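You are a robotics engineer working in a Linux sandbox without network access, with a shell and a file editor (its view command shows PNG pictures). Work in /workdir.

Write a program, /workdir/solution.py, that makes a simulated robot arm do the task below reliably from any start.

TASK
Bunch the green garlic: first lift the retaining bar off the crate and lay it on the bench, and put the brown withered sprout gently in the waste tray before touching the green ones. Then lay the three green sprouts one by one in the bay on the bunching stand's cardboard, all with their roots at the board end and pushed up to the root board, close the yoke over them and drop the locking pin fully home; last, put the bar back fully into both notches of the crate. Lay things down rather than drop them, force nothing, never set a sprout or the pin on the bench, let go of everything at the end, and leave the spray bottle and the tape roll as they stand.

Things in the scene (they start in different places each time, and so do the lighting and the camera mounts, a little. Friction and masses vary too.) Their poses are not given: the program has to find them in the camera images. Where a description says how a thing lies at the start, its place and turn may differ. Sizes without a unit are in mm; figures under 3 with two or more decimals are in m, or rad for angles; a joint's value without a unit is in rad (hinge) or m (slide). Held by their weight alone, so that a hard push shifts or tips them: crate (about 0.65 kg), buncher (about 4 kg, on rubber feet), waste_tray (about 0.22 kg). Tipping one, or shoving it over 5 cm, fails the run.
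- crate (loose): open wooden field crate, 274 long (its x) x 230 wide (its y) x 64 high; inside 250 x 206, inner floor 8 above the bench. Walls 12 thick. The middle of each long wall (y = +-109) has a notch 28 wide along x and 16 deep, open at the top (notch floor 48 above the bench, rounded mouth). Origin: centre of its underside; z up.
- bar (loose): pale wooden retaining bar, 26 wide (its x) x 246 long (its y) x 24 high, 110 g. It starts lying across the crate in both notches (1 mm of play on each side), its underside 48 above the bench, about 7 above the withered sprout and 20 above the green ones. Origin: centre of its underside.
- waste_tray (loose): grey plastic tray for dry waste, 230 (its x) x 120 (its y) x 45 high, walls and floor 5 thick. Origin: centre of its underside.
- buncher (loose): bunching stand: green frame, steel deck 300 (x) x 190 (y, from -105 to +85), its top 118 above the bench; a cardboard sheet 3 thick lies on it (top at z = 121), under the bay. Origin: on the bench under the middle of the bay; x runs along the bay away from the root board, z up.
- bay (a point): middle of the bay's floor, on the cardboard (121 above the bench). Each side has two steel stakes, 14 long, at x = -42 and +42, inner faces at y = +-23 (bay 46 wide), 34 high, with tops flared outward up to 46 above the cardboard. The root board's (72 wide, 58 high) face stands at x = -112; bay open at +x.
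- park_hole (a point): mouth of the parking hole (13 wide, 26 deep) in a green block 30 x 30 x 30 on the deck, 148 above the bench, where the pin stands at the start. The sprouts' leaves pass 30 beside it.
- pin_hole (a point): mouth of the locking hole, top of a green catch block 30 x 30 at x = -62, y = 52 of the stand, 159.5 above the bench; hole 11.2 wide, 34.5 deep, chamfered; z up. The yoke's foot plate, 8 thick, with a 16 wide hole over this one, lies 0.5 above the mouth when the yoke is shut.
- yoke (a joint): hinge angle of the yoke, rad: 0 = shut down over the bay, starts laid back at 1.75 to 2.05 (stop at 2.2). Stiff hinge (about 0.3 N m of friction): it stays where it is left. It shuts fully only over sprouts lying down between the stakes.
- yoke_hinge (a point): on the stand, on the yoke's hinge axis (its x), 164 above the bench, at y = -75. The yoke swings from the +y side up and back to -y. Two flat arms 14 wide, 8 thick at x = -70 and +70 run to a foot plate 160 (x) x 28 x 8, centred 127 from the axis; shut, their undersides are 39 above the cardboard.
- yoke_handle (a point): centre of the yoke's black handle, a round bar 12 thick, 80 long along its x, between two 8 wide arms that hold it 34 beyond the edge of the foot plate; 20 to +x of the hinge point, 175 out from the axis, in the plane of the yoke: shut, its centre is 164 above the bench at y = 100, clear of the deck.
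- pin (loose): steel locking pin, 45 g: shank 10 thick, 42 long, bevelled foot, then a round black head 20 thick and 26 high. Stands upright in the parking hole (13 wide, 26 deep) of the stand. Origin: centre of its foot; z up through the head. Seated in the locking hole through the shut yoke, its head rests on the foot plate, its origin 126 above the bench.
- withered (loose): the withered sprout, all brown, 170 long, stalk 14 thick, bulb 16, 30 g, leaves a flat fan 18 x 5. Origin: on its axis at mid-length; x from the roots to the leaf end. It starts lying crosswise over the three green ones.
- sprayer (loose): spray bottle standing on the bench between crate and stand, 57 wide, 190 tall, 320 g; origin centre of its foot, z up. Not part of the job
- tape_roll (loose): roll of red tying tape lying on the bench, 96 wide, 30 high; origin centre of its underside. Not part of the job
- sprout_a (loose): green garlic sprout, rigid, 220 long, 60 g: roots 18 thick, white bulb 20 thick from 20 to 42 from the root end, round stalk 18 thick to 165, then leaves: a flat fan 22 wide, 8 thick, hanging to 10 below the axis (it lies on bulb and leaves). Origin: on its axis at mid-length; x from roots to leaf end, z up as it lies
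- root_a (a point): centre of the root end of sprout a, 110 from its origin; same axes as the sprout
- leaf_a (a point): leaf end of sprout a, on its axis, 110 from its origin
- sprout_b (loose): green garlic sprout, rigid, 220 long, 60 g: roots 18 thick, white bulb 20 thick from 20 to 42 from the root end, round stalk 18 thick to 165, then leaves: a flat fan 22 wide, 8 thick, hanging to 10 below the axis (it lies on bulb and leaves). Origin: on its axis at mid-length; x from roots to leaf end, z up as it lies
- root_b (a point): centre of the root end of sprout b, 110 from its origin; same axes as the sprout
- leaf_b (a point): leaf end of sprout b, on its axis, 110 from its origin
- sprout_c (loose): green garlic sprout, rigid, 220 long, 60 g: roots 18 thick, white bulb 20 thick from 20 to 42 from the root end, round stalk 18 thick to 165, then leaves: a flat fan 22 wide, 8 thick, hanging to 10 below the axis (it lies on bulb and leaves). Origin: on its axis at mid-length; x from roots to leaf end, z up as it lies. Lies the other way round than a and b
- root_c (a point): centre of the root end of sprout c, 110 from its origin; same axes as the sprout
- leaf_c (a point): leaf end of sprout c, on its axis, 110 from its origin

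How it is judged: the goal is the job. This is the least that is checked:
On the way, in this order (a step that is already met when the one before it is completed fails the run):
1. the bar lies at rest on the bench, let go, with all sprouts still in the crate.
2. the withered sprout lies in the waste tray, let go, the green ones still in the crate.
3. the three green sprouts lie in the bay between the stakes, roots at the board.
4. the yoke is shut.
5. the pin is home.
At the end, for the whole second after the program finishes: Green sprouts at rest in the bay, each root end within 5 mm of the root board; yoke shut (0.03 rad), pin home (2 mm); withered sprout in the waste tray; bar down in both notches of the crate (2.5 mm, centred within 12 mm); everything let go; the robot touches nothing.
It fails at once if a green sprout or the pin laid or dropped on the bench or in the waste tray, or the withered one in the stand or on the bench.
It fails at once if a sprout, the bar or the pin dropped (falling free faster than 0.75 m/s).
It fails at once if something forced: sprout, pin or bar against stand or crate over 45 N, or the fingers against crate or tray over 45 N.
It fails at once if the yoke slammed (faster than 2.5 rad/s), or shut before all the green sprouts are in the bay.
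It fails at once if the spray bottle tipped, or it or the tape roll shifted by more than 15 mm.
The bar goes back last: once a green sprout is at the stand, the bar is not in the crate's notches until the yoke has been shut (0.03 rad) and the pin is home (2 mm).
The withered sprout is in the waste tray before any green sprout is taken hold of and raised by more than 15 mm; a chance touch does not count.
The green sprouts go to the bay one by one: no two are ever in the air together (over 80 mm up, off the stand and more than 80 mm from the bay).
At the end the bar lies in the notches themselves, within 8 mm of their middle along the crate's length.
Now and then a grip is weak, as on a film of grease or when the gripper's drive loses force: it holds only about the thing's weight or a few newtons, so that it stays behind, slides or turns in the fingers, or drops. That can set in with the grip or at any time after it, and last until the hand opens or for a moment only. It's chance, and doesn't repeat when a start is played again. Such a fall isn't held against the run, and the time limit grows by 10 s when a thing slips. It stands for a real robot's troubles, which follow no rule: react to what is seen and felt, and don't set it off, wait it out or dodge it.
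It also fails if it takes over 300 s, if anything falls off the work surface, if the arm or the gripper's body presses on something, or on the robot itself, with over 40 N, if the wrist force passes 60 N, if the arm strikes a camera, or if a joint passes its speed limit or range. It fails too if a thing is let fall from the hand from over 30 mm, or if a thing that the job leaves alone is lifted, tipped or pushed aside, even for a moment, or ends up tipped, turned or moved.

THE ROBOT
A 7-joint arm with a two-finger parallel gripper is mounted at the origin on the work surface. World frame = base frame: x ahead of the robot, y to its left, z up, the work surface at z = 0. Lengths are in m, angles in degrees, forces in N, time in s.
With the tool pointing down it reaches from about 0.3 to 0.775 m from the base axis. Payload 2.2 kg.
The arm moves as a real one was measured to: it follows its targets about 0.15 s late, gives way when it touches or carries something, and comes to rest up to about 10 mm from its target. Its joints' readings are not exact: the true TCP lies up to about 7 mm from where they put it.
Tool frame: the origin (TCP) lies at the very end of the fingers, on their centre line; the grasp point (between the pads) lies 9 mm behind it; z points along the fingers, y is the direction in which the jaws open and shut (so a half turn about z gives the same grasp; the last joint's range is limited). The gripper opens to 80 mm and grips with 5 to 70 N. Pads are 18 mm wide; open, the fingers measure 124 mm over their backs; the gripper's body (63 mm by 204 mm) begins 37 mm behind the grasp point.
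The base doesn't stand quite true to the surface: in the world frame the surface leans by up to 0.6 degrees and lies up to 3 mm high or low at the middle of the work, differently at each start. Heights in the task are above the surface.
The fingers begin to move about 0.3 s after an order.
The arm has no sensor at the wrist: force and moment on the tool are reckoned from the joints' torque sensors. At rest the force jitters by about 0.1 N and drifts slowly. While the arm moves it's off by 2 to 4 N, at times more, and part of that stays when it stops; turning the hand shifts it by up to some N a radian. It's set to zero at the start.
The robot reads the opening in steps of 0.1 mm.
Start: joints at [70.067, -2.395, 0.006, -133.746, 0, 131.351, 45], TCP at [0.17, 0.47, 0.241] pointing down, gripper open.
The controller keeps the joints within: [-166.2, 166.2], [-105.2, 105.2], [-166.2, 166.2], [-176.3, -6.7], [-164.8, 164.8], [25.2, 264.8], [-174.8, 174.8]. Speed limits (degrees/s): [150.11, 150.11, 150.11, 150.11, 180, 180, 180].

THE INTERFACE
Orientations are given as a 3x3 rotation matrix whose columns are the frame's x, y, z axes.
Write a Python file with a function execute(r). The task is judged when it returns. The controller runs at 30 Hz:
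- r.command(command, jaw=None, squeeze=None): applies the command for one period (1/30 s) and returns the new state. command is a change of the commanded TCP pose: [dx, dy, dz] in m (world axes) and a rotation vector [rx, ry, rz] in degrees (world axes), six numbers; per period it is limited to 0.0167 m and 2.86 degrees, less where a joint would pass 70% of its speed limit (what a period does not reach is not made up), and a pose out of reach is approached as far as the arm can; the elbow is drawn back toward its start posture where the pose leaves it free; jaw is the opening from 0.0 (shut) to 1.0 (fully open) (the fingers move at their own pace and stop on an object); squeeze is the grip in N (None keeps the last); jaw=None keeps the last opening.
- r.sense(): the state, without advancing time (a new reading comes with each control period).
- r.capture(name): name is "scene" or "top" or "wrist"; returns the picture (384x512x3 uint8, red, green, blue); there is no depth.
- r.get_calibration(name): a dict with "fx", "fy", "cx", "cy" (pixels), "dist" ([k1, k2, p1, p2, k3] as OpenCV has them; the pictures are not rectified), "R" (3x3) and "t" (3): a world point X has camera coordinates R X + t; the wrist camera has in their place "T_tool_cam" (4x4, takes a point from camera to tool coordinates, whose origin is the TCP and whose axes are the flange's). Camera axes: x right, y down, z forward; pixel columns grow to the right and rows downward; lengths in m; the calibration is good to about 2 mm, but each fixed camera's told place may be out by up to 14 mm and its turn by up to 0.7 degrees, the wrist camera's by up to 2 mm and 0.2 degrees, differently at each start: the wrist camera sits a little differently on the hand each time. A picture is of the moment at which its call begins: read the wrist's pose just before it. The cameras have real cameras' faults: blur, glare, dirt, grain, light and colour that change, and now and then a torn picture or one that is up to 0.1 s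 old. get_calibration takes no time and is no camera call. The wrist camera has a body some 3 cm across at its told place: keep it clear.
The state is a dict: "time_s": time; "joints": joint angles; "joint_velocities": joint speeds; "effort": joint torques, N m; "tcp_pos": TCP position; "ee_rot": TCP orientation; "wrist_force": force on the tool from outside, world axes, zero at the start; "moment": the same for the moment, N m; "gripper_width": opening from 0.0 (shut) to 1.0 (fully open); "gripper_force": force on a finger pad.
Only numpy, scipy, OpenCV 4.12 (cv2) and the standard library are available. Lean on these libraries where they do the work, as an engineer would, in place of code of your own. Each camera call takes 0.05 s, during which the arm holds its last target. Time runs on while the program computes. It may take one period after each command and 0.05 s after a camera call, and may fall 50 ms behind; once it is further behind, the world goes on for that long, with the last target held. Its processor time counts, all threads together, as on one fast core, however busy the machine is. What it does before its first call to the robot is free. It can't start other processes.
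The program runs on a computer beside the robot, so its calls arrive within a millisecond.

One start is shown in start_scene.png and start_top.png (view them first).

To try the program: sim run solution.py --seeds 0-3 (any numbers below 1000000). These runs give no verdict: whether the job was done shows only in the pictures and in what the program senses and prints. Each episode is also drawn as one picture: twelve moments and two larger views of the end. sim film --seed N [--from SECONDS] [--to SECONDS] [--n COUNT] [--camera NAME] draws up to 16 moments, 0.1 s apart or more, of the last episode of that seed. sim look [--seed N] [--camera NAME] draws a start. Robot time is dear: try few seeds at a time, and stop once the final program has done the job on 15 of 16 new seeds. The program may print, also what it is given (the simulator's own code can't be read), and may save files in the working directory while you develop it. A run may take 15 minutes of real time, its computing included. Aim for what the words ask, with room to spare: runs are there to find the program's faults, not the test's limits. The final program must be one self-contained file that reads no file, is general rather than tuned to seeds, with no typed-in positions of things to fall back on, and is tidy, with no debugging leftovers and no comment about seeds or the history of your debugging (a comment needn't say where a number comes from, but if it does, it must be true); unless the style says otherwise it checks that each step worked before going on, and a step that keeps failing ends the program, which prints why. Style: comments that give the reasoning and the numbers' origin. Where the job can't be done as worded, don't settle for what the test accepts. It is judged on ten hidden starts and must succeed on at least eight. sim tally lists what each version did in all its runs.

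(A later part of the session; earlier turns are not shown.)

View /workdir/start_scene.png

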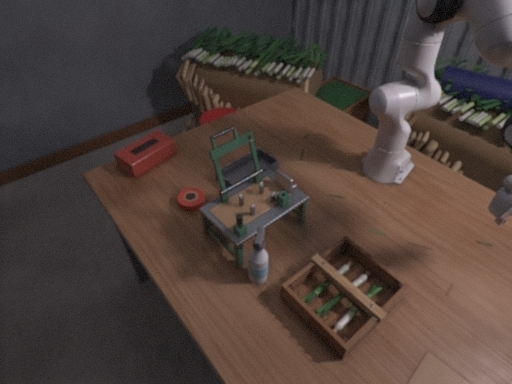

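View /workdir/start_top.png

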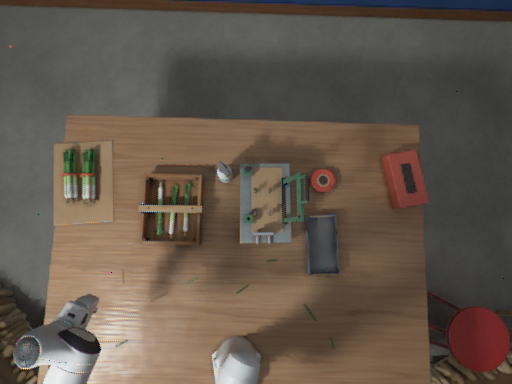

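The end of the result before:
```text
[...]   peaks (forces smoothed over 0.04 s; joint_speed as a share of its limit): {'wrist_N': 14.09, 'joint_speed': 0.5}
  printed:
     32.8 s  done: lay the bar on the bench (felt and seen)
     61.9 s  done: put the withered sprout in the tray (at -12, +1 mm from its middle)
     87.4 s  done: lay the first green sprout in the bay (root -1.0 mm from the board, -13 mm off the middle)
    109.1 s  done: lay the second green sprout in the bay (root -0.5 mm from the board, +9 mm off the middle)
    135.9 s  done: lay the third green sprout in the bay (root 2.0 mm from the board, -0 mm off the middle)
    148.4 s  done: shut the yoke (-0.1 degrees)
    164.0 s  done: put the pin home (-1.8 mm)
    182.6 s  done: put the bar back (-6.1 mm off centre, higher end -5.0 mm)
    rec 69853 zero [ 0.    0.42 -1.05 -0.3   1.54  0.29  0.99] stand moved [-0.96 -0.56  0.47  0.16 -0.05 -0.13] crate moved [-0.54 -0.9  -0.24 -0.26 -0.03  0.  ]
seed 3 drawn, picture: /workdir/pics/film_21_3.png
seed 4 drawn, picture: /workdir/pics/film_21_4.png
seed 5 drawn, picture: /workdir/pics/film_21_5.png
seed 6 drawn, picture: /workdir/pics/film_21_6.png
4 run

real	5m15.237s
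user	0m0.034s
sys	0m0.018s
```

```bash
cd /workdir; T(){ python3 dev/show.py $1 t | awk -v a=$2 -v b=$3 '$1>a && $1<b' | grep -v "move the arm n=1" | cut -c1-170; echo; }; T 28566 33 52; T 28566 136 160;  T 45986 112 135; T 62333 57 150; T 69853 164 190; python3 dev/show.py 28566 c 33 45; cp m2.png m3.png; python3 dev/show.py 28566 p 9 40
```

View /workdir/m.png

View /workdir/m3.png

```text
  35.2   fit see_crate #10 q=0.44 d=[-0.7 -2.   0.8 -0.1 -0.   0.1] p=[576.1 223.7   1.8]
  35.2   fit see_withered #10 q=0.54 d=[-1.3 -0.1 -0.   0.  -0.  -0.7] p=[568.1 223.6  35.8]
  35.2     choose grip the sprout n=1 room=21.5/2 cpu=0.02 (-40, 0, 0, 0)
  35.2       search see_crate [0.23]
  35.2       search see_withered [0.24]
  39.0 touch 1.3s (array([-0., -0., -1.]), np.float64(20.30222313574457)) False w=28.0 stand[ 31.8 289.8  28.9] crate[ -2.6 -40.9  27.7]
  39.6 grip 0.6s (14, 30) None w=13.1 stand[ 32.2 290.3  29.2] crate[ -2.2 -40.4  27.9]
  41.4     choose reach into the tray n=43 room=6.1/0 cpu=0.28 (0, -12, -12, 4, 0, -40)
  43.0   fit see_crate #11 q=0.49 d=[-0.2 -0.2 -0.  -0.1 -0.  -0. ] p=[575.9 223.6   1.8]
  43.0   fit see_withered #11 q=0.52 d=[ 0.   0.  -0.   0.   0.   0.2] p=[573.7 224.1  35.8]
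  43.0     choose grip the sprout n=1 room=22.3/2 cpu=0.02 (-40, 0, 0, 0)
  43.0       search see_crate [0.29]
  43.0       search see_withered [0.27]
  47.0 touch 1.3s (array([-0., -0., -1.]), np.float64(20.478142731078147)) False w=28.0 stand[ 38.  291.   29.5] crate[  3.7 -39.5  28.2]
  47.5 grip 0.6s (14, 30) None w=13.1 stand[ 38.5 291.2  29.7] crate[  4.2 -39.3  28.4]
  49.3   fit see_load #12 q=0.38 d=[0.7 0.2 2.1 0.  0.7 0.6] p=[573.7 225.1 117.9]
  49.3   fit see_load #12 q=0.38 d=[0.7 0.2 2.1 0.  0.7 0.6] p=[573.7 225.1 117.9]
  49.3     choose reach into the tray n=19 room=6.1/0 cpu=0.17 (0, -12, -12, 4, 0, np.float64(-39.849889262355845))

 136.1   fit see_stand #26 q=0.56 d=[ 0.5 -0.1 -0.6  0.   0.1 -0. ] p=[ 509.3 -101.     2.4]
 136.1   fit see_in_bay #26 q=0.43 d=[ 0.7 -0.1 -0.2  0.  -0.  -0.1] p=[ 509.7 -102.3  148.2]
 136.1     choose move the arm n=2 room=16.8/15 cpu=0.04 3
 136.1       search see_in_bay [1.07]
 138.6   fit see_yoke #27 q=0.62 d=[ 0.3 -0.1  0.2 -0.5 -0.  -0. ] p=[ 503.5 -176.4  165.9]
 141.1 grip 0.7s (12, 12) None w=11.5 stand[  21.4 -138.   319.4] crate[  -4.4 -471.8  318.1]
 146.3 touch 0.7s (array([-0., -0., -1.]), 26) True w=11.5 stand[ 19.3  99.4 161.6] crate[ -12.1 -233.4  161.9]
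 149.3   fit see_stand #28 q=0.52 d=[-0.4  0.   0.6  0.  -0.  -0.1] p=[ 508.8 -100.9    3. ]
 149.3   fit see_yoke #28 q=0.14 d=[-0.   1.4 -0.1 -5.   0.   0. ] p=[ 502.7 -174.9  166.8]
 151.2   fit see_yoke #29 q=0.12 d=[ 0.1  1.4 -0.1  0.1 -0.  -0. ] p=[ 502.9 -174.9  166.9]
 153.0   fit see_yoke #30 q=0.12 d=[ 0.2  0.2 -0.  -0.2 -0.  -0. ] p=[ 502.9 -176.1  166.7]
 154.8   fit see_yoke #31 q=0.12 d=[ 0.2  0.6 -0.  -0.1  0.  -0. ] p=[ 502.8 -175.7  166.7]
 156.6   fit see_yoke #32 q=0.11 d=[-0.   2.2  0.   0.4 -0.   0. ] p=[ 502.8 -174.1  166.3]

 114.5   fit see_crate #22 q=0.46 d=[ 0.1 -1.4 -0.   0.   0.   0. ] p=[595.2 222.    3.4]
 114.5   fit sprouts_in_crate #22 q=0.76 d=[-0.7 -0.8 -0.  -0.  -0.  -0.2] p=[596.1 221.   21.4]
 114.5     choose lay a sprout in the bay n=1 room=3.9/2 cpu=0.03 (6, -2)
 114.5     choose grip the sprout n=27 room=4.7/2 cpu=0.15 (-2, 6, -14, 0)
 114.5       search see_crate [0.28]
 114.5       search sprouts_in_crate [1.23]
 118.7 touch 1.3s (array([-0., -0., -1.]), np.float64(20.267665957035845)) False w=59.9 stand[ -4.  324.1  13.7] crate[ -1.  -15.2  13.8]
 119.5 grip 0.9s (18, 30) None w=17.3 stand[ -4.2 324.9  13. ] crate[ -1.2 -14.4  13.1]
 121.3   fit see_load #23 q=0.56 d=[-2.3 -0.4  1.1 -0.  11.4 -0.7] p=[592.1 207.8 104.1]
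 125.0 touch 0.4s (array([-0., -0., -1.]), 7) False w=17.7 stand[-14.3 389.9  14.3] crate[-7.3 51.1 14.5]
 129.1   fit see_crate #24 q=0.45 d=[ 0.9  0.2  0.3  0.  -0.  -0.1] p=[596.1 222.1   3.7]
 129.1   fit sprouts_in_crate #24 q=0.79 d=[ 1.1 -1.2 -0.1 -0.  -0.  -0.8] p=[594.4 275.   22. ]
 129.1     choose lay a sprout in the bay n=1 room=3.9/2 cpu=0.02 (6, -2)
 129.1     choose grip the sprout n=18 room=5.3/2 cpu=0.12 (-2, -12, 0, 0)
 129.1       search see_crate [0.28]
 129.1       search sprouts_in_crate [1.16]
 133.3 touch 1.3s (array([-0., -0., -1.]), np.float64(20.76066222927348)) False w=32.0 stand[-12.5 393.   13.7] crate[-6.4 53.9 13.7]
 133.9 grip 0.6s (18, 30) None w=17.1 stand[-12.7 392.6  12.9] crate[-6.6 53.5 12.9]

  57.3   fit see_withered #13 q=0.81 d=[-0.4  0.3  0.  -0.   0.  -0.3] p=[ 486.  -368.9   10.6]
  57.3     choose move the arm n=6 room=36.1/15 cpu=0.42 4
  57.3       search see_withered [0.16]
  63.4   fit see_crate #14 q=0.46 d=[ 0.2  0.7 -0.9 -0.2 -0.2  0.1] p=[573.  197.3  -0. ]
  63.4   fit sprouts_in_crate #14 q=0.79 d=[-0.4 -0.2  0.  -0.   0.   0.9] p=[564.3 199.2  17.8]
  63.4   fit sprouts_in_crate #14 q=0.79 d=[ 0.9  1.2  0.  -0.   0.  -0.7] p=[570.1 146.2  18.2]
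  63.4   fit sprouts_in_crate #14 q=0.82 d=[-0.3 -1.5  0.  -0.   0.  -0.8] p=[578.1 249.9  17.7]
  63.4     choose lay a sprout in the bay n=1 room=6.0/2 cpu=0.03 (13, -2)
  63.4     choose grip the sprout n=10 room=3.3/2 cpu=0.10 (-2, -9, 0, 0)
  63.4       search see_crate [0.28]
  63.4       search sprouts_in_crate [1.25, 1.24, 1.23]
  67.6 touch 1.4s (array([-0., -0., -1.]), np.float64(20.283664280247578)) False w=32.0 stand[-49.3 421.5  15.9] crate[ 3.8 53.5 14. ]
  68.2 grip 0.6s (18, 30) None w=17.1 stand[-49.  421.6  15.2] crate[ 4.2 53.5 13.3]
  69.9   fit see_load #15 q=0.69 d=[-0.9  0.   1.5  0.   0.4  0.1] p=[576.4 250.1  99.4]
  69.9     choose lay a sprout in the bay n=1 room=6.5/2 cpu=0.03 (13, np.float64(-1.523477021555891))
  74.5   fit see_load #16 q=0.72 d=[-1.8  0.3  0.9  0.   0.9  0.3] p=[ 585.8 -153.8  240.4]
  74.5   fit see_stand #16 q=0.51 d=[ 0.1  1.9 -0.8  0.2  0.2  0. ] p=[ 584.2 -171.6   -1.3]
  77.9 touch 1.3s (array([-1. ,  0.1, -0. ]), 14) True w=17.1 stand[ -4.2 -12.9 136.8] crate[   4.7 -382.1  133.1]
  78.7 touch 0.8s (array([-0., -0., -1.]), np.float64(16.999999999999986)) True w=17.1 stand[ -4.1 -14.4 130.4] crate[   4.6 -383.5  126.6]
  82.5   fit see_stand #17 q=0.56 d=[ 1.  -0.6  1.3 -0.1 -0.3 -0. ] p=[ 585.2 -172.3   -0. ]
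  82.5   fit see_in_bay #17 q=0.70 d=[ 0.5 -0.1 -0.3 -0.  -0.2 -0.2] p=[ 582.6 -182.2  130.6]
  82.5     choose push a sprout home n=13 room=3.5/3 cpu=0.09 
  82.5       search see_in_bay [1.39]
  87.4 touch 1.2s (array([-1. ,  0.1, -0. ]), np.float64(14.519201684508062)) True w=0.4 stand[123.5 -10.3 124.7] crate[ 132.3 -393.2  121.9]
  91.7   fit see_stand #18 q=0.58 d=[ 0.2 -0.   0.3 -0.  -0.  -0. ] p=[ 585.4 -172.4    0.3]
  91.7   fit see_in_bay #18 q=0.72 d=[ 0.5 -0.  -0.3 -0.  -0.2 -0.4] p=[ 579.8 -181.7  130.9]
  91.7       search see_in_bay [1.41]
  93.9   fit see_crate #19 q=0.50 d=[ 1.4  0.7  0.4 -0.2 -0.1 -0.1] p=[574.5 198.    0.4]
  93.9   fit sprouts_in_crate #19 q=0.79 d=[-0.2 -0.3 -0.  -0.   0.   0.8] p=[565.9 199.9  18.2]
  93.9   fit sprouts_in_crate #19 q=0.80 d=[ 0.6  1.3  0.   0.   0.  -0.6] p=[571.7 146.9  18.8]
  93.9     choose lay a sprout in the bay n=1 room=8.1/2 cpu=0.02 (18, -2)
  93.9     choose grip the sprout n=10 room=2.5/2 cpu=0.09 (-2, -9, 0, 0)
  93.9       search see_crate [0.29]
  93.9       search sprouts_in_crate [1.26, 1.24]
 100.7 touch 1.3s (array([-0., -0., -1.]), np.float64(20.61912140285853)) False w=32.0 stand[-42.6 315.8  15. ] crate[ -0.2 -52.   13.3]
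 101.3 grip 0.6s (18, 30) None w=17.1 stand[-42.3 317.   14.5] crate[  0.1 -50.9  12.8]
 103.0   fit see_load #20 q=0.66 d=[-1.   0.5  0.2  0.   1.3  0.4] p=[571.8 147.3  99.1]
 103.0     choose lay a sprout in the bay n=1 room=7.6/2 cpu=0.03 (18, np.float64(-2.620745514661621))
 110.2   fit see_load #21 q=0.77 d=[0.  0.6 0.3 0.  0.6 0.3] p=[ 588.9 -152.5  240.1]
 110.2   fit see_stand #21 q=0.65 d=[-0.4  1.9 -0.2  0.1 -0.1  0.3] p=[ 585.2 -170.5    0.1]
 113.3 touch 1.1s (array([-1. ,  0.1, -0. ]), 14) True w=17.1 stand[ -7.4  10.  143.3] crate[   3.4 -359.1  139.4]
 114.5 touch 1.1s (array([-0., -0., -1.]), np.float64(19.0)) True w=17.1 stand[ -7.5   9.7 133.7] crate[   3.3 -359.3  129.8]
 118.0   fit see_stand #22 q=0.50 d=[ 0.3 -1.6  0.3 -0.1 -0.1 -0.4] p=[ 585.4 -172.1    0.3]
 118.0   fit see_in_bay #22 q=0.70 d=[ 0.3 -0.1 -0.1 -0.  -0.1  0.7] p=[ 581.2 -161.8  131.2]
 118.0       search see_in_bay [1.25]
 120.3   fit see_crate #23 q=0.52 d=[-1.4  0.2 -0.1 -0.1 -0.1  0.1] p=[574.6 198.2   0.3]
 120.3   fit sprouts_in_crate #23 q=0.77 d=[-0.2 -0.1  0.  -0.   0.   0.9] p=[566.  200.3  18.1]
 120.3     choose lay a sprout in the bay n=1 room=18.1/2 cpu=0.02 (6, -2)
 120.3     choose grip the sprout n=13 room=3.9/2 cpu=0.08 (-2, -6, 7, 0)
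 120.3       search see_crate [0.3]
 120.3       search sprouts_in_crate [1.26]
 124.5 touch 1.4s (array([-0., -0., -1.]), np.float64(20.472839825014336)) False w=46.1 stand[-59.  376.   13.8] crate[-9.7  9.6 13.1]
 125.2 grip 0.8s (18, 30) None w=17.1 stand[-59.7 375.9  12.8] crate[-10.4   9.7  12.1]
 126.9   fit see_load #24 q=0.67 d=[-2.   0.5 -0.   0.   1.   0.5] p=[564.2 207.4  98.7]
 126.9     choose lay a sprout in the bay n=1 room=18.0/2 cpu=0.02 (6, np.float64(-2.3429011777010373))
 131.5   fit see_load #25 q=0.64 d=[-2.2  0.5  0.   0.   0.9  0.5] p=[ 586.4 -152.7  240. ]
 131.5   fit see_stand #25 q=0.60 d=[-0.6  0.7  0.   0.1  0.1  0.3] p=[ 584.9 -171.3    0.4]
 134.2 touch 0.8s (array([-1. ,  0.1, -0. ]), 14) True w=17.3 stand[ -5.1  -0.5 152.4] crate[   4.  -371.2  148.3]
 135.5 touch 1.3s (array([-0., -0., -1.]), np.float64(19.0)) True w=17.3 stand[ -4.9  -0.8 140.4] crate[   4.2 -371.4  136.3]
 139.2   fit see_stand #26 q=0.55 d=[ 0.5 -1.  -0.2 -0.1 -0.1 -0.1] p=[ 585.3 -172.4    0.2]
 139.2   fit see_in_bay #26 q=0.53 d=[ 0.9 -0.9 -0.3 -0.  -0.1 -0.3] p=[ 583.5 -172.1  145.8]
 139.2     choose push a sprout home n=1 room=16.0/3 cpu=0.02 
 139.2       search see_in_bay [1.14]
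 144.6 touch 1.2s (array([-1. ,  0.1, -0. ]), np.float64(14.860510119720743)) True w=0.4 stand[123.3  -0.6 137.6] crate[ 131.8 -385.1  132.8]
 148.4   fit see_stand #27 q=0.58 d=[-0.1  0.2 -0.2  0.   0.1 -0. ] p=[ 585.2 -172.2   -0.1]
 148.4   fit see_in_bay #27 q=0.52 d=[ 0.3 -0.1 -0.3  0.  -0.2 -0.2] p=[ 582.  -172.   145.6]
 148.4     choose move the arm n=2 room=16.4/15 cpu=0.03 3
 148.4       search see_in_bay [1.14]

 167.7   fit take_bar #31 q=0.74 d=[ 0.1 -0.2 -1.   0.   0.   0. ] p=[393.  416.2   1.4]
 167.7       search take_bar [1.07]
 171.5 grip 0.7s (26, 35) None w=25.6 stand[-231.8  570.5    6.4] crate[-189.9  181.1   11. ]
 172.3     choose move the arm n=2 room=28.0/15 cpu=0.05 3
 174.6   fit see_crate #32 q=0.38 d=[ 0.4  0.7  1.3  0.  -0.  -0. ] p=[573.7 225.    1.5]
 174.6       search see_crate [0.17]
 179.3 touch 2.5s (array([-0., -0., -1.]), 41) True w=25.6 stand[-38.4 392.   55.6] crate[ 0.7  0.4 57. ]
 182.6   fit see_crate #33 q=0.43 d=[-0.1  0.4 -0.2  0.   0.   0. ] p=[573.6 225.4   1.3]
 182.6   fit bar_back #33 q=0.62 d=[ 0.1 -0.1 -6.1  0.6  0.  -0.1] p=[573.7 219.5  43.2]
 182.6       search see_crate [0.29]
```

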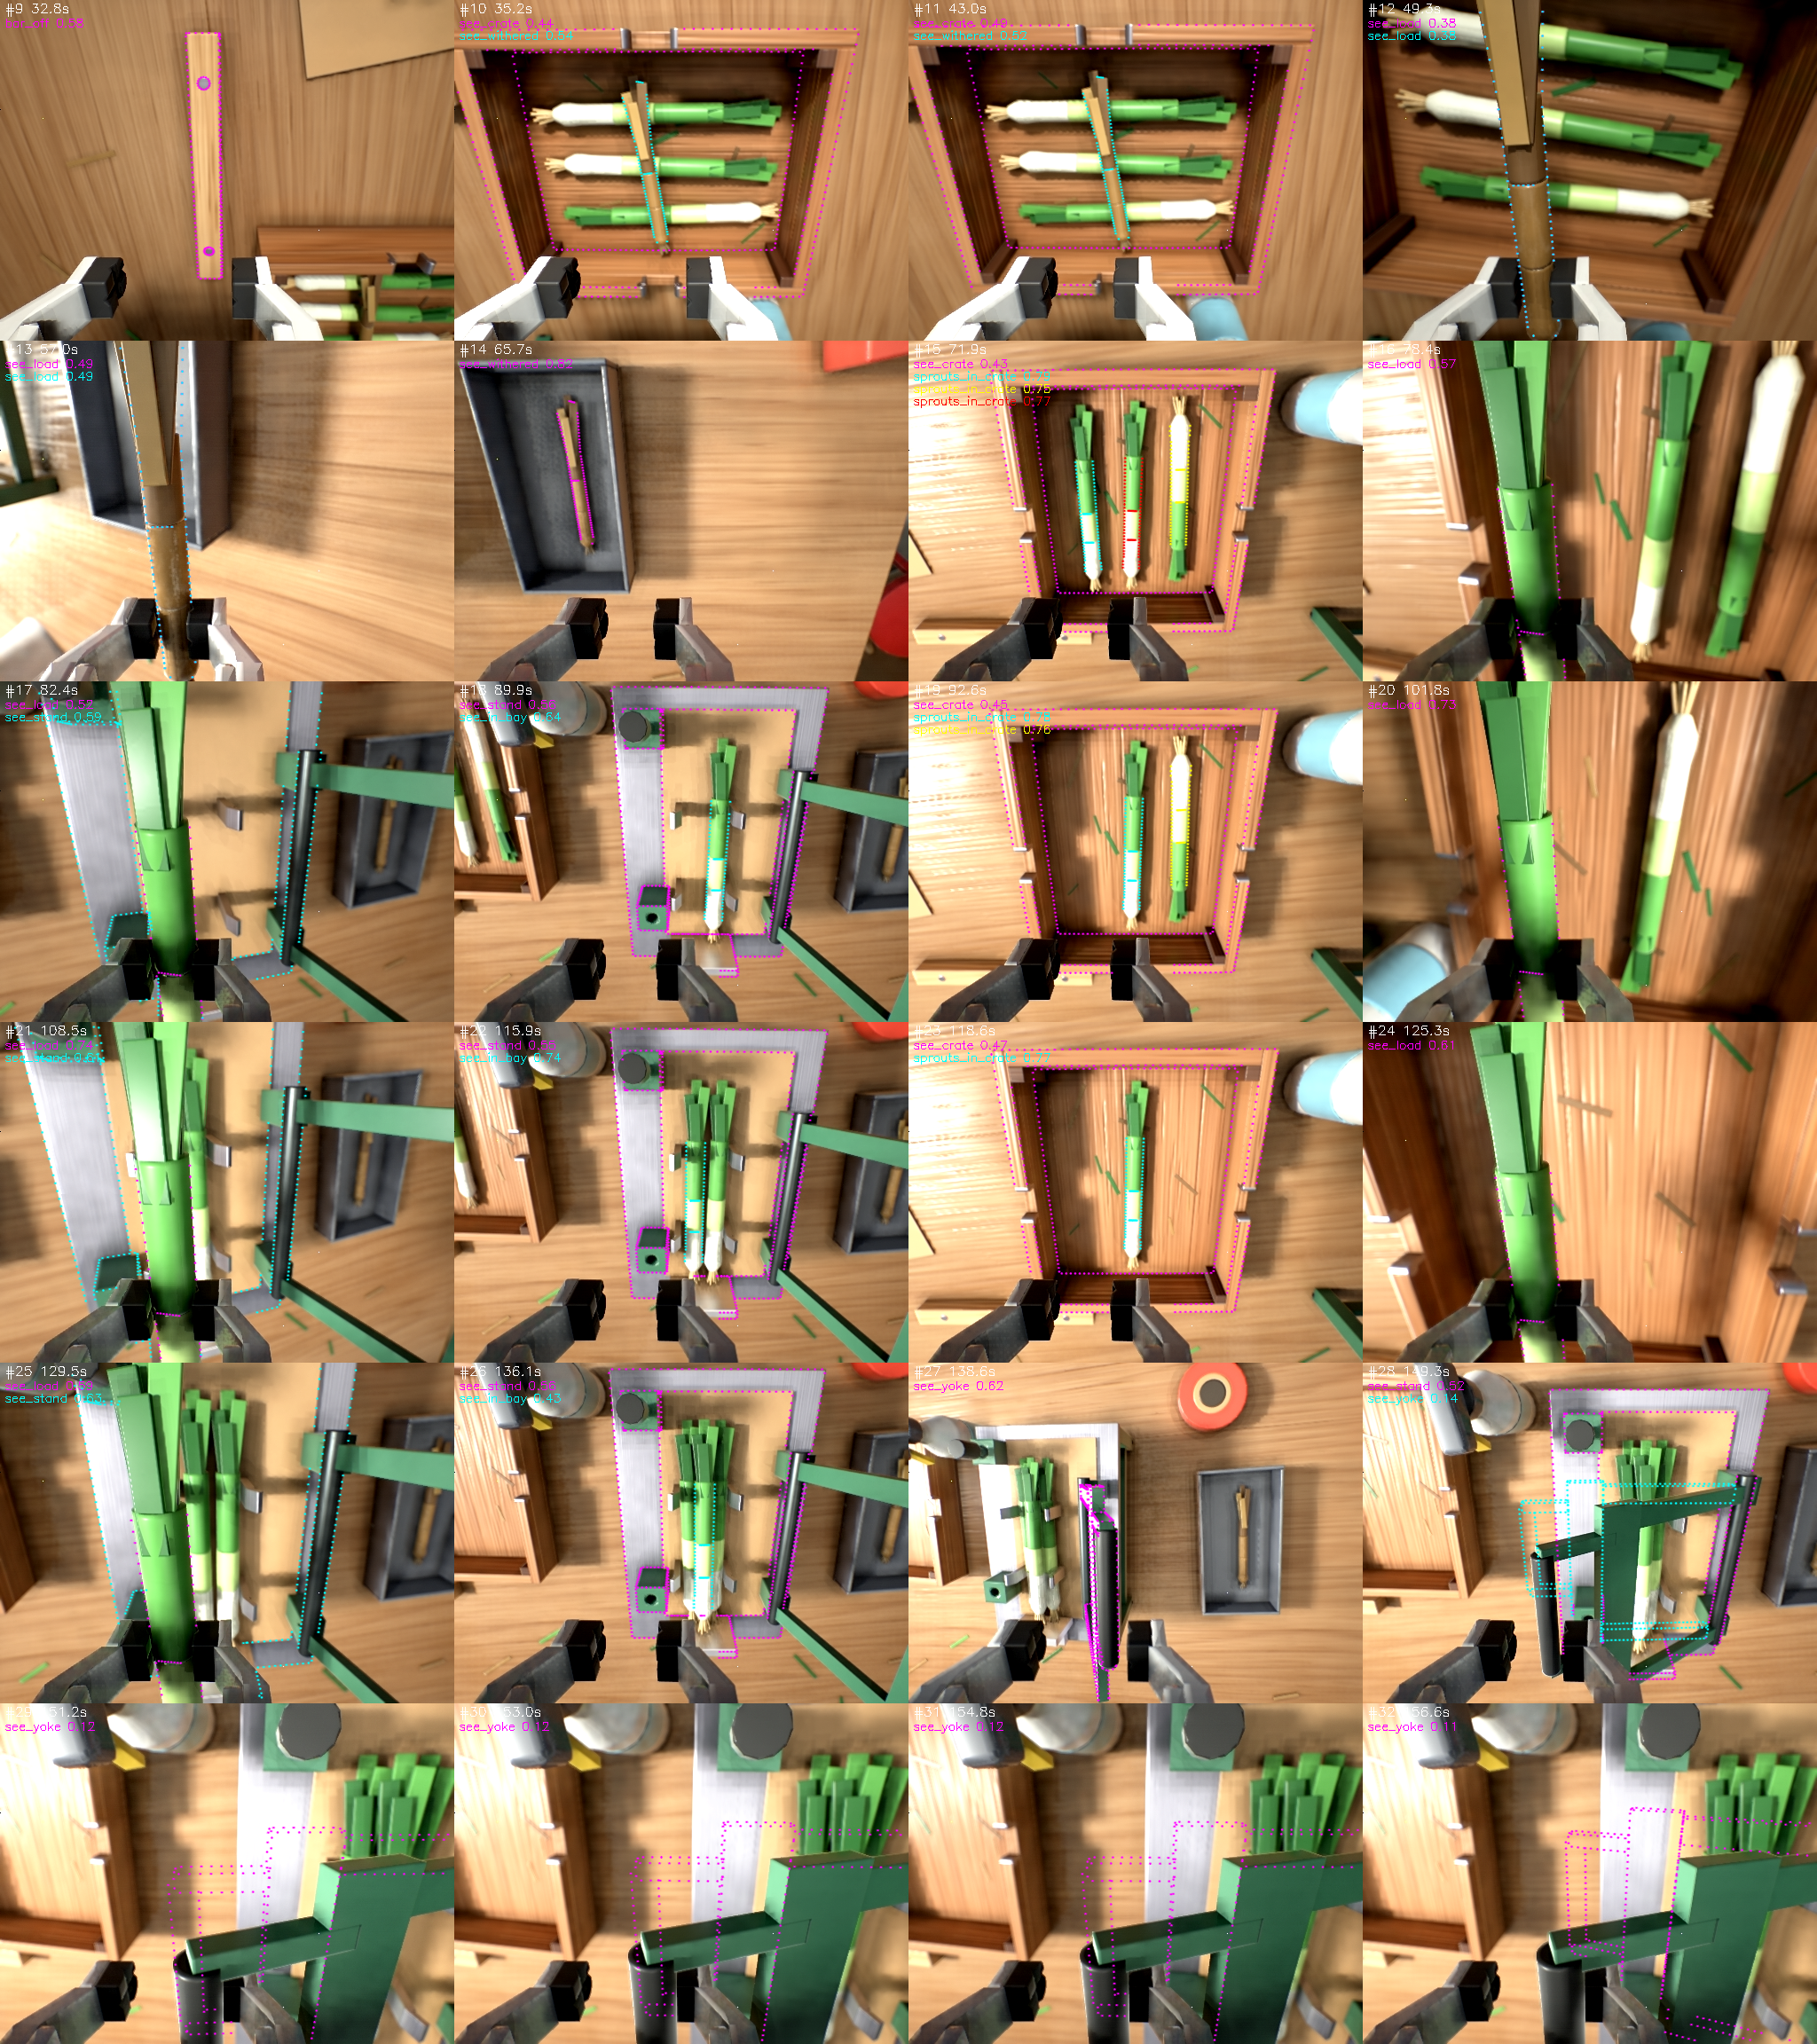

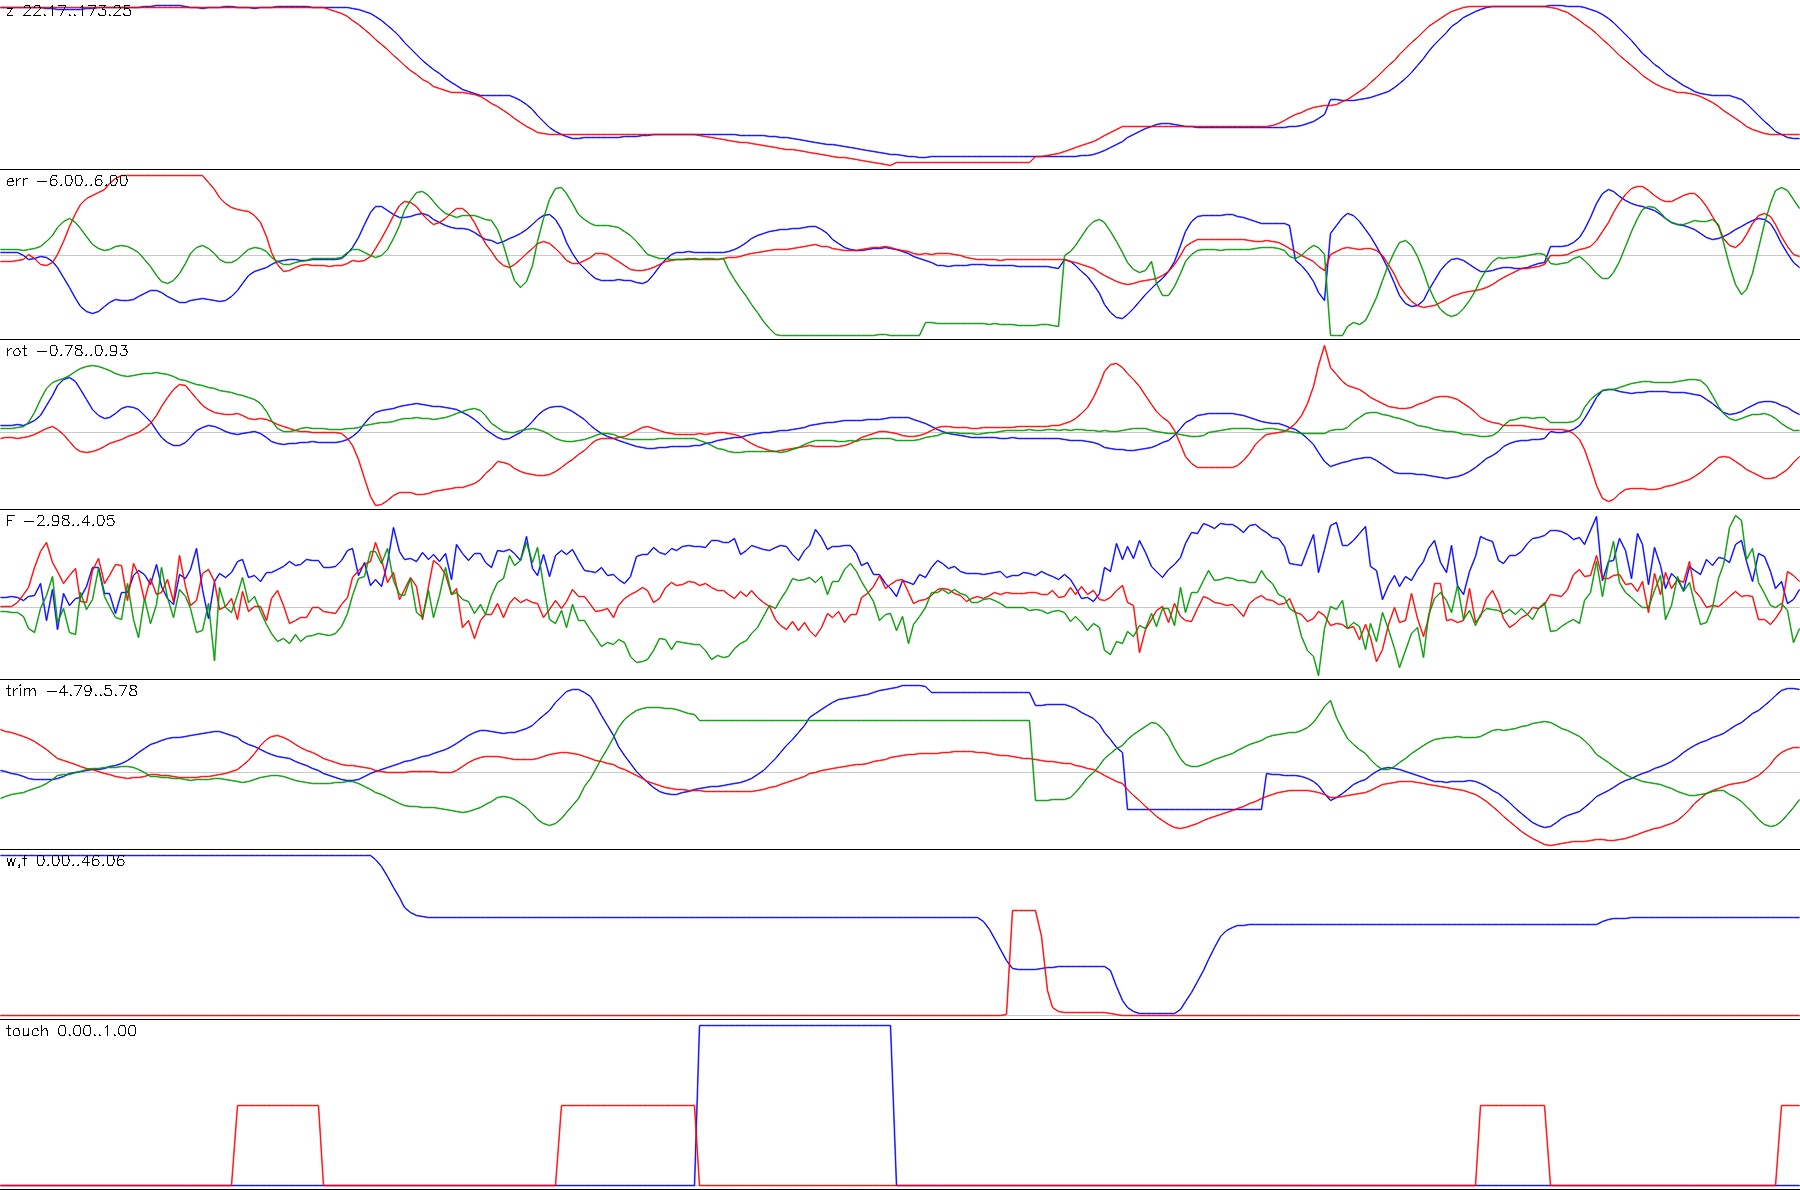

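```bash
cd /workdir && wc -l solution.py && sed -n 1,520p solution.py
```

```bash
cd /workdir && sed -n 520,960p solution.py
```

```bash
cd /workdir && sed -n 960,1400p solution.py; cat dev/rec.py dev/ed.py; sim tally
```

```text
1714 solution.py
"""Bunch the green garlic.

The top camera says roughly where things are. The wrist camera then fits edge models of
them, whose sizes come from the task text unless marked "measured" (from pictures). The same
fits calibrate the joints' zero errors and the camera's seat. Every move is checked against
a box model of arm and scene, everything is laid down by touch, and every step is looked at
afterwards and done again if it did not work.

Lengths are in mm and angles in degrees; only Arm talks to the robot in metres.
"""

from collections import deque, namedtuple
from itertools import product

import cv2
import numpy as np
from numpy.linalg import inv, norm
from scipy.optimize import approx_fprime, least_squares


class Failed(Exception):
    """A step cannot be done; ends the program."""


class Retry(Exception):
    """A try at a step went wrong in a way that another try may mend."""


# ------------------------------------------------------------------------------------------
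# Poses (4x4 matrices)
# ------------------------------------------------------------------------------------------

X, Y, Z = np.eye(3)
CORNERS = np.array(list(product((-1, 1), repeat=3)))
DOWN = np.diag([1.0, -1.0, -1.0, 1.0])  # tool pointing down, its x (the camera's side) ahead


def turn(vector):
    return cv2.Rodrigues(np.radians(np.array(vector, float)))[0]


def turn_of(R):
    return np.degrees(cv2.Rodrigues(np.ascontiguousarray(R))[0].ravel())


def pose(p=(0, 0, 0), R=np.eye(3)):
    T = np.eye(4)
    T[:3, :3], T[:3, 3] = R, p
    return T


def at(x=0.0, y=0.0, z=0.0, yaw=0.0):
    return pose((x, y, z), turn(yaw * Z))


def spin(vector):
    return pose(R=turn(vector))


def shifted(T, vector):
    return pose(vector) @ T


def nudge(six):
    return pose(six[:3], turn(six[3:]))


def gap(A, B):
    """Shift and turn, in world axes, that take pose B to pose A."""
    return np.r_[A[:3, 3] - B[:3, 3], turn_of(A[:3, :3] @ B[:3, :3].T)]


def moved(T, six):
    return pose(T[:3, 3] + six[:3], turn(six[3:]) @ T[:3, :3])


def apply(T, points):
    return np.asarray(points, float) @ T[:3, :3].T + T[:3, 3]


def unit(v):
    return v / (norm(v, axis=-1, keepdims=True) + 1e-12)


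def wrap(angle):
    return (angle + 180) % 360 - 180


def yaw_of(T):
    return np.degrees(np.arctan2(T[1, 0], T[0, 0]))


def slope_of(T):
    """How steeply a pose's x axis rises."""
    return np.degrees(np.arcsin(T[2, 0]))


def upright(T):
    return at(*T[:3, 3], yaw_of(T))


def hand(x=0.0, y=0.0, z=0.0, yaw=0.0, lean=0.0, pitch=0.0, depth=0.0):
    """Tool pose that has the point (x, y, z) `depth` behind its fingertips.

    From pointing down, the hand is turned by yaw, then leant towards +x (pitch) and +y (lean).
    """
    return at(x, y, z) @ spin(-lean * X) @ spin(pitch * Y) @ at(yaw=yaw) @ DOWN @ at(z=depth)


def to_numbers(T):
    """Tool pose as place, tilt (2) and yaw, in which moves are interpolated.

    The yaw is unwrapped about the middle of the last joint's range (45 degrees from the
    arm's own direction), so that a half turn always goes the way that this joint allows.
    """
    axis = np.cross(Z, -T[:3, 2])
    tilt = unit(axis) * np.degrees(np.arctan2(norm(axis), -T[2, 2]))
    middle = np.degrees(np.arctan2(T[1, 3], T[0, 3])) + 45
    return np.r_[T[:3, 3], tilt[:2], middle + wrap(yaw_of(spin(-tilt) @ T) - middle)]


def from_numbers(n):
    return at(*n[:3]) @ spin([n[3], n[4], 0]) @ at(yaw=n[5]) @ DOWN


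# ------------------------------------------------------------------------------------------
# Shapes of the things
# ------------------------------------------------------------------------------------------


class Shape:
    """A thing as points on its edges (to be seen) and boxes (that hide and obstruct)."""

    def __init__(self, spacing=5.0):
        self.spacing = spacing
        # One row per edge point: place (3), direction of the edge (3), radius. A radius
        # other than 0 marks the outline of a rod, whose place depends on the viewer.
        self.edges = np.zeros((0, 7))
        self.boxes = []  # (pose, half sizes)

    def line(self, a, b, radius=0.0):
        a, b = np.array(a, float), np.array(b, float)
        n = max(2, int(norm(b - a) / self.spacing))
        points = a + np.outer((np.arange(n) + 0.5) / n, b - a)
        rows = np.c_[points, np.tile([*unit(b - a), radius], (n, 1))]
        self.edges = np.vstack([self.edges, rows])
        return self

    def rim(self, xs, ys, z):
        for x in xs:
            self.line((x, ys[0], z), (x, ys[1], z))
        for y in ys:
            self.line((xs[0], y, z), (xs[1], y, z))
        return self

    def ring(self, centre, radius, n=16):
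        points = circle(radius, 0, n)
        rows = np.c_[points + centre, np.cross(Z, points) / radius, np.zeros(n)]
        self.edges = np.vstack([self.edges, rows])
        return self

    def solid(self, *spans):
        spans = np.array(spans, float)
        self.boxes.append((pose(spans.mean(1)), np.ptp(spans, axis=1) / 2))
        return self

    def block(self, xs, ys, zs):
        for x, y in product(xs, ys):
            self.line((x, y, zs[0]), (x, y, zs[1]))
        return self.rim(xs, ys, zs[0]).rim(xs, ys, zs[1]).solid(xs, ys, zs)

    def rod(self, a, b, radius):
        """A round rod along one of the axes; its box is the one inscribed in it."""
        pad = 0.7 * radius * np.equal(a, b)
        self.solid(*zip(np.minimum(a, b) - pad, np.maximum(a, b) + pad))
        return self.line(a, b, radius).line(a, b, -radius)

    def placed(self, T):
        new, e = Shape(self.spacing), self.edges
        new.edges = np.c_[apply(T, e[:, :3]), e[:, 3:6] @ T[:3, :3].T, e[:, 6]]
        new.boxes = [(T @ B, half) for B, half in self.boxes]
        return new

    def __add__(self, other):
        new = Shape(self.spacing)
        new.edges, new.boxes = np.vstack([self.edges, other.edges]), self.boxes + other.boxes
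        return new


def patch(xs, ys, z):
    return np.array([(x, y, z) for x, y in product(xs, ys)], float)


def circle(radius, z, n=12):
    a = np.arange(n) * 2 * np.pi / n
    return np.c_[radius * np.cos(a), radius * np.sin(a), np.full(n, z)]


def stand_shape():
    """Measured: cardboard, board's thickness, parking place, hinge rod, posts and legs."""
    s = Shape(6).rim((-150, 150), (-105, 85), 118).solid((-150, 150), (-105, 85), (110, 118))
    s.rim((-112, 132), (-78, 42), 121)
    s.spacing = 4
    s.block((-120.5, -112), (-36, 36), (121, 179)).solid((-150, -120), (-24, 24), (118, 150))
    s.block((-77, -47), (37, 67), (118, 159.5))
    s.block((100, 130), (40, 70), (118, 148))
    s.rod((-85, -75, 164), (85, -75, 164), 6.8)
    for side in (-1, 1):
        s.solid((side * 59, side * 81), (-87, -70), (118, 160))
        for y in (-28, 28):
            s.solid((side * 35, side * 49), (y - 5, y + 5), (121, 167))
        for y in (-92, 72):
            s.solid((side * 125, side * 148), (y - 11, y + 11), (0, 110))
    return s


def yoke_shape():
    """About its hinge, shut."""
    s = Shape(4).block((-80, 80), (113, 141), (-4, 4)).rod((-20, 175, 0), (60, 175, 0), 6)
    for x in (-70, 70):
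        s.block((x - 7, x + 7), (8, 113), (-4, 4))
    for x in (-20, 60):
        s.block((x - 4, x + 4), (141, 178), (-4, 4))
    return s.ring((-62, 127, 4), 8, 24)


def crate_shape():
    s = Shape(6).rim((-125, 125), (-103, 103), 8)
    for side in (-1, 1):
        s.solid((side * 125, side * 137), (-115, 115), (0, 64))
        s.solid((-137, 137), (side * 103, side * 115), (0, 48))
        s.line((side * 125, -90, 64), (side * 125, 90, 64))
        s.line((side * 137, -115, 64), (side * 137, 115, 64))
        for end in (-1, 1):
            s.solid((end * 14, end * 137), (side * 103, side * 115), (48, 64))
            s.line((end * 20, side * 103, 64), (end * 112, side * 103, 64))
            s.line((end * 20, side * 115, 64), (end * 137, side * 115, 64))
    return s


def tray_shape():
    s = Shape(6).rim((-115, 115), (-60, 60), 45).rim((-110, 110), (-55, 55), 45)
    for side in (-1, 1):
        s.solid((side * 110, side * 115), (-60, 60), (0, 45))
        s.solid((-115, 115), (side * 55, side * 60), (0, 45))
    return s


def bottle_shape():
    """Measured, but for width and height. The nozzle points along -x."""
    s = Shape(3).rod((0, 0, 5), (0, 0, 100), 28.5).block((-38, 20), (-10, 10), (170, 190))
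    s.solid((-15, 15), (-15, 15), (100, 170)).solid((-36, 0), (-6, 6), (130, 170))
    return s


def sprout_shape():
    """Measured: the white runs from x = -92 to -38.4, the pale green to -2.4, the green to 58."""
    s = Shape(4).rod((-68, 0, 0), (56, 0, 0), 9).rod((-84, 0, 0), (-70, 0, 0), 10)
    s.solid((-110, -84), (-6, 6), (-6, 6)).solid((56, 110), (-11, 11), (-10, -2))
    s.spacing = 1.2
    for x in (-38.4, -2.4):
        s.line((x, -5, 8.5), (x, 5, 8.5))
    return s


def withered_shape():
    """Measured: the stalk runs from x = -72 to 30, where the leaves start to fan out."""
    s = Shape(3).rod((-66, 0, 0), (30, 0, 0), 6.7).solid((-85, 85), (-4, 4), (-4, 4))
    for side in (-1, 1):
        s.line((32, side * 7, 0), (72, side * 10, 0))
        s.line((-75, side * 2, 0), (-71, side * 6, 0))
    s.spacing = 1.5
    return s.line((5, -4, 6.5), (5, 4, 6.5)).line((80, -9, 0), (84, 4, 0))


def fingertip_shape():
    """Measured: the black pads' edges on the open fingers, in tool axes."""
    s = Shape(1)
    for k in (-1, 1):
        s.line((8.7, k * 41.5, -4.35), (8.7, k * 49, -4.35))
        s.line((-8.7, k * 41.5, -18.65), (-8.7, k * 48, -18.65))
        s.line((7, k * 48.85, -18), (-7, k * 48.85, -18))
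        for y in (49.45, 54.5):
            s.line((8.7, k * y, -4), (8.7, k * y, -17))
    return s


STAND, YOKE, CRATE, TRAY = stand_shape(), yoke_shape(), crate_shape(), tray_shape()
SPROUT, WITHERED = sprout_shape(), withered_shape()
BOTTLE, FINGERTIPS = bottle_shape(), fingertip_shape()
# The bottle's round body as an obstacle: an octagon of four boxes.
BOTTLE_BODY = sum((Shape().solid((-28.5, 28.5), (-11.8, 11.8), (0, 122)).placed(at(yaw=yaw))
                   for yaw in range(0, 180, 45)), Shape())
BAR = Shape(5).block((-13, 13), (-123, 123), (0, 24))
BAR.ring((0, -85, 24.3), 5).ring((0, 85, 24.3), 5)  # its two nail heads, measured
PIN = Shape(1.5).rod((0, 0, 2), (0, 0, 42), 5).rod((0, 0, 42), (0, 0, 68), 10)
PIN.ring((0, 0, 68), 10, 32)

NOTCHES = at(z=48)  # the bar's place in the crate
HINGE = at(0, -75, 164)  # on the stand, as are the next two
PARKED = at(115, 55, 122)
HOME = at(-62, 52, 126)


def fingers(opening):
    """The two fingers in tool axes: 14 thick at the tip (measured), 22 further up."""
    s = Shape()
    for k in (-1, 1):
        inner = k * opening / 2
        s.solid((-9, 9), (inner, inner + k * 14), (-18, -1))
        s.solid((-10.5, 10.5), (inner + k * 6, inner + k * 22), (-46, -18))
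    return s


# ------------------------------------------------------------------------------------------
# Seeing
# ------------------------------------------------------------------------------------------


def hidden(points, eye, boxes):
    """Which points have one of the boxes between them and the eye (slab test)."""
    out = np.zeros(len(points), bool)
    for B, half in boxes:
        start = (points - B[:3, 3]) @ B[:3, :3]
        ray = (eye - points) @ B[:3, :3] + 1e-9
        # The boxes are shrunk a little so that none hides its own front edges.
        a, b = (-(half - 0.3) - start) / ray, ((half - 0.3) - start) / ray
        enter, leave = np.minimum(a, b).max(1), np.maximum(a, b).min(1)
        out |= (enter < leave) & (leave > 0) & (enter < 1)
    return out


def sample(image, uv):
    uv = np.asarray(uv, np.float32)
    found = cv2.remap(image, uv.reshape(len(uv), -1, 2), None, cv2.INTER_LINEAR)
    return found.reshape(uv.shape[:-1] + image.shape[2:])


class View:
    """A picture with its edges and colours, the camera's pose T and what blocks the view."""

    def __init__(self, picture, lens, T, boxes=()):
        self.T, self.boxes = T, list(boxes)
        self.focal = np.array([lens["fx"], lens["fy"]])
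        self.centre = np.array([lens["cx"], lens["cy"]])
        self.dist = np.array(lens["dist"], float)
        self.size = np.array(picture.shape[1::-1])
        rgb = cv2.GaussianBlur(picture.astype(np.float32), (0, 0), 0.8)

        # Edges in brightness and in two colour differences (noisier, so smoothed more).
        mix = np.float32([[1 / 3, 1 / 3, 1 / 3], [1.5, -1.5, 0], [0.6, 0.6, -1.2]])
        planes = cv2.transform(rgb, mix)
        planes[..., 1:] = cv2.GaussianBlur(planes[..., 1:], (0, 0), 1.0)
        # Dividing by the brightness round about lets edges in shadow count as well.
        light = cv2.GaussianBlur(planes[..., 0], (0, 0), 4) + 30
        gx, gy = (cv2.Sobel(planes, -1, *d) for d in ((1, 0), (0, 1)))
        self.tensor = cv2.merge([cv2.transform(g, np.ones((1, 3), np.float32)) / light**2
                                 for g in (gx * gx, gx * gy, gy * gy)])
        self.energy = self.tensor[..., 0] + self.tensor[..., 2]
        # Most of a picture is wood grain and noise: that sets what counts as an edge.
        self.grain = max(4 * float(np.median(self.energy[::4, ::4])), 0.02)

        # Colours, 0..1, against the reddest half of the picture. That half is always wood,
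        # so the colour of the light cancels.
        log = np.log(cv2.GaussianBlur(rgb, (0, 0), 0.8) + 8)
        red, yellow = log[..., 0] - log[..., 1], log[..., 1] - log[..., 2]
        wood = red[::4, ::4] >= np.median(red[::4, ::4])
        red, yellow, bright = (m - np.median(m[::4, ::4][wood]) for m in (red, yellow, log[..., 1]))
        self.grey = np.clip(-(red + yellow) / 0.3, 0, 1)
        self.green = np.clip((yellow - red) / 0.3, 0, 1)
        self.pale = np.clip(bright / 0.5, 0, 1)

    @property
    def eye(self):
        return self.T[:3, 3]

    def project(self, points):
        p = (points - self.eye) @ self.T[:3, :3]
        depth = np.maximum(p[..., 2], 1.0)
        # The lens polynomial folds back far outside the picture, hence the clip.
        x, y = np.clip(p[..., 0] / depth, -1.1, 1.1), np.clip(p[..., 1] / depth, -0.9, 0.9)
        k1, k2, p1, p2, k3 = self.dist
        r = x * x + y * y
        gain = 1 + r * (k1 + r * (k2 + r * k3))
        u = x * gain + 2 * p1 * x * y + p2 * (r + 2 * x * x)
        v = y * gain + 2 * p2 * x * y + p1 * (r + 2 * y * y)
        return np.stack([u, v], -1) * self.focal + self.centre

    def sees(self, points, boxes=()):
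        uv = self.project(points)
        inside = ((uv > 3) & (uv < self.size - 4)).all(1)
        return inside & ~hidden(points, self.eye, self.boxes + list(boxes))

    def outline(self, shape, T, others=()):
        """The visible edge points of a shape at T, and the edges' normals in the picture."""
        shape = shape.placed(T)
        points, along, radius = shape.edges[:, :3], shape.edges[:, 3:6], shape.edges[:, 6:]
        points = points + radius * unit(np.cross(along, self.eye - points))
        keep = self.sees(points, shape.boxes + list(others))
        points, along = points[keep], along[keep]
        tangent = unit(self.project(points + along) - self.project(points))
        return points, tangent[:, ::-1] * [1, -1]

    def strike_out(self, boxes):
        """Wipe things that are already known from the colour maps."""
        for B, half in boxes:
            corners = self.project(apply(B, CORNERS * (half + 3))).astype(np.int32)
            for colour in (self.grey, self.green, self.pale):
                cv2.fillConvexPoly(colour, cv2.convexHull(corners), 0)

    def edge_field(self, blur):
        """Edge strength (0..1) times (cos 2a, sin 2a), a being the gradient's direction."""
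        xx, xy, yy = cv2.split(self.tensor)
        field = cv2.merge([xx - yy, 2 * xy]) / (self.energy + self.grain)[..., None]
        # Taking off the wide mean cancels the wood grain, which all runs one way.
        return cv2.GaussianBlur(field, (0, 0), blur) - cv2.blur(field, (25, 25))

    def nearest_edges(self, uv, normal, reach):
        """Offset (pixels along the normal) and weight of the best edge within reach."""
        steps = np.arange(-reach - 0.5, reach + 0.6, 0.5)
        t = sample(self.tensor, uv[:, None] + steps[:, None] * normal[:, None])
        nx, ny = normal[:, :1], normal[:, 1:]
        across = np.maximum(t[..., 0] * nx**2 + 2 * t[..., 1] * nx * ny + t[..., 2] * ny**2, 0)
        worth = (across / (t[..., 0] + t[..., 2] + self.grain)) ** 2
        peak = (across[:, 1:-1] >= across[:, :-2]) & (across[:, 1:-1] > across[:, 2:])
        merit = peak * worth[:, 1:-1] * np.exp(-((steps[1:-1] / reach) ** 2))
        rows, best = np.arange(len(uv)), merit.argmax(1) + 1
        # The peak is placed between whole pixels by a parabola one pixel to each side.
        left, mid, right = (np.sqrt(across[rows, np.clip(best + k, 0, len(steps) - 1)])
                            for k in (-2, 0, 2))
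        shift = 0.5 * (left - right) / np.minimum(left - 2 * mid + right, -1e-6)
        return steps[best] + np.clip(shift, -0.5, 0.5), worth[rows, best] * (merit.max(1) > 0)


# quality: the share (0..1) of the visible outline that lies on a clear edge.
# information: inverse covariance of the pose, in the shape's own axes.
Fit = namedtuple("Fit", "T quality information")


def fit(views, shape, start, slack, reaches=(5, 4, 3, 2, 2), others=()):
    """Pull a shape onto the pictures' edges, by robust least squares.

    slack: how far the start may be out (3 lengths, 3 angles, in the shape's own axes).
    reaches: how many pixels to look for an edge, round by round.
    """
    T, x, slack = start, np.zeros(6), np.maximum(slack, 1e-3)
    for reach in reaches:
        found = []
        for view in views:
            points, normal = view.outline(shape, T, others)
            if len(points) == 0:
                continue
            uv, axes = view.project(points), T[:3, :3].T
            moves = [*axes] + [np.radians(np.cross(a, points - T[:3, 3])) for a in axes]
            slope = [((view.project(points + 0.1 * m) - uv) * normal).sum(1) / 0.1 for m in moves]
            found.append(np.column_stack([*slope, *view.nearest_edges(uv, normal, reach)]))
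        if sum(map(len, found)) < 8:
            return Fit(start, 0.0, np.zeros((6, 6)))
        found = np.vstack(found)
        slope, offset, worth = found[:, :6], found[:, 6], found[:, 7]
        step = np.zeros(6)
        for scale in (reach, reach / 2, reach / 4, reach / 4):
            weighted = slope.T * worth / (1 + ((offset - slope @ step) / scale) ** 2) ** 1.5
            step = np.linalg.solve(weighted @ slope + np.diag(slack**-2.0),
                                   weighted @ offset - x / slack**2)
        x = x + step
        T = start @ nudge(x)
    quality = np.mean(worth * np.exp(-(((offset - slope @ step) / 1.2) ** 2)))
    return Fit(T, float(quality), weighted @ slope)


def best_fit(views, shape, starts, slack, **options):
    return max((fit(views, shape, T, slack, **options) for T in starts), key=lambda f: f.quality)


def search(view, shape, T, span, step, yaws, tints=(), others=(), count=1):
    """Slide and turn a shape about T; returns the best `count` (score, pose) that lie apart.

    span: half widths of the search along T's x and y.
    tints: (colour map, points of the shape that should show that colour, weight).
    The picture is laid flat onto the plane of each height, where a slide is a plain shift.
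    """
    n = np.ceil(np.array(span) / step).astype(int)
    margin = int((norm(shape.edges[:, :2], axis=1).max() + 50) / step)
    gx, gy = (np.arange(-k - margin, k + margin + 1) * step for k in n)
    grid = np.stack(np.broadcast_arrays(gx[:, None], gy[None], 0.0), -1)
    pixel = norm(view.eye - T[:3, 3]) / view.focal[0]
    maps = [*cv2.split(view.edge_field(max(0.7, 0.8 * step / pixel)))] + [t[0] for t in tints]
    planes, flat = {}, {}

    def window(index, point):
        level = round(point[2] / 4) * 4
        if level not in planes:
            planes[level] = view.project(apply(T, grid + level * Z)).astype(np.float32)
        if (index, level) not in flat:
            flat[index, level] = sample(maps[index], planes[level])
        i, j = np.round(point[:2] / step).astype(int) + margin
        return flat[index, level][i:i + 2 * n[0] + 1, j:j + 2 * n[1] + 1]

    scores = np.zeros((len(yaws), *(2 * n + 1)), np.float32)
    for score, yaw in zip(scores, yaws):
        points, normal = view.outline(shape, T @ at(yaw=yaw), others)
        every = len(points) // 150 + 1
        points, normal = apply(inv(T), points[::every]), normal[::every].astype(np.float32)
        for point, (nx, ny) in zip(points, normal):
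            score += (nx * nx - ny * ny) * window(0, point) + 2 * nx * ny * window(1, point)
        score /= max(len(points), 1)
        for index, (_, spots, weight) in enumerate(tints, 2):
            for point in apply(at(yaw=yaw), spots):
                score += weight / len(spots) * window(index, point)

    found, places = [], grid[margin:-margin, margin:-margin]
    for _ in range(count):
        k, i, j = np.unravel_index(scores.argmax(), scores.shape)
        best = at(*places[i, j], yaws[k])
        found.append((float(scores[k, i, j]), T @ best))
        # Only sprouts are sought several at a time: strike out the strip along this one.
        scores[:, np.abs(apply(inv(best), places)[..., 1]) < 15] = -9
    return found
```

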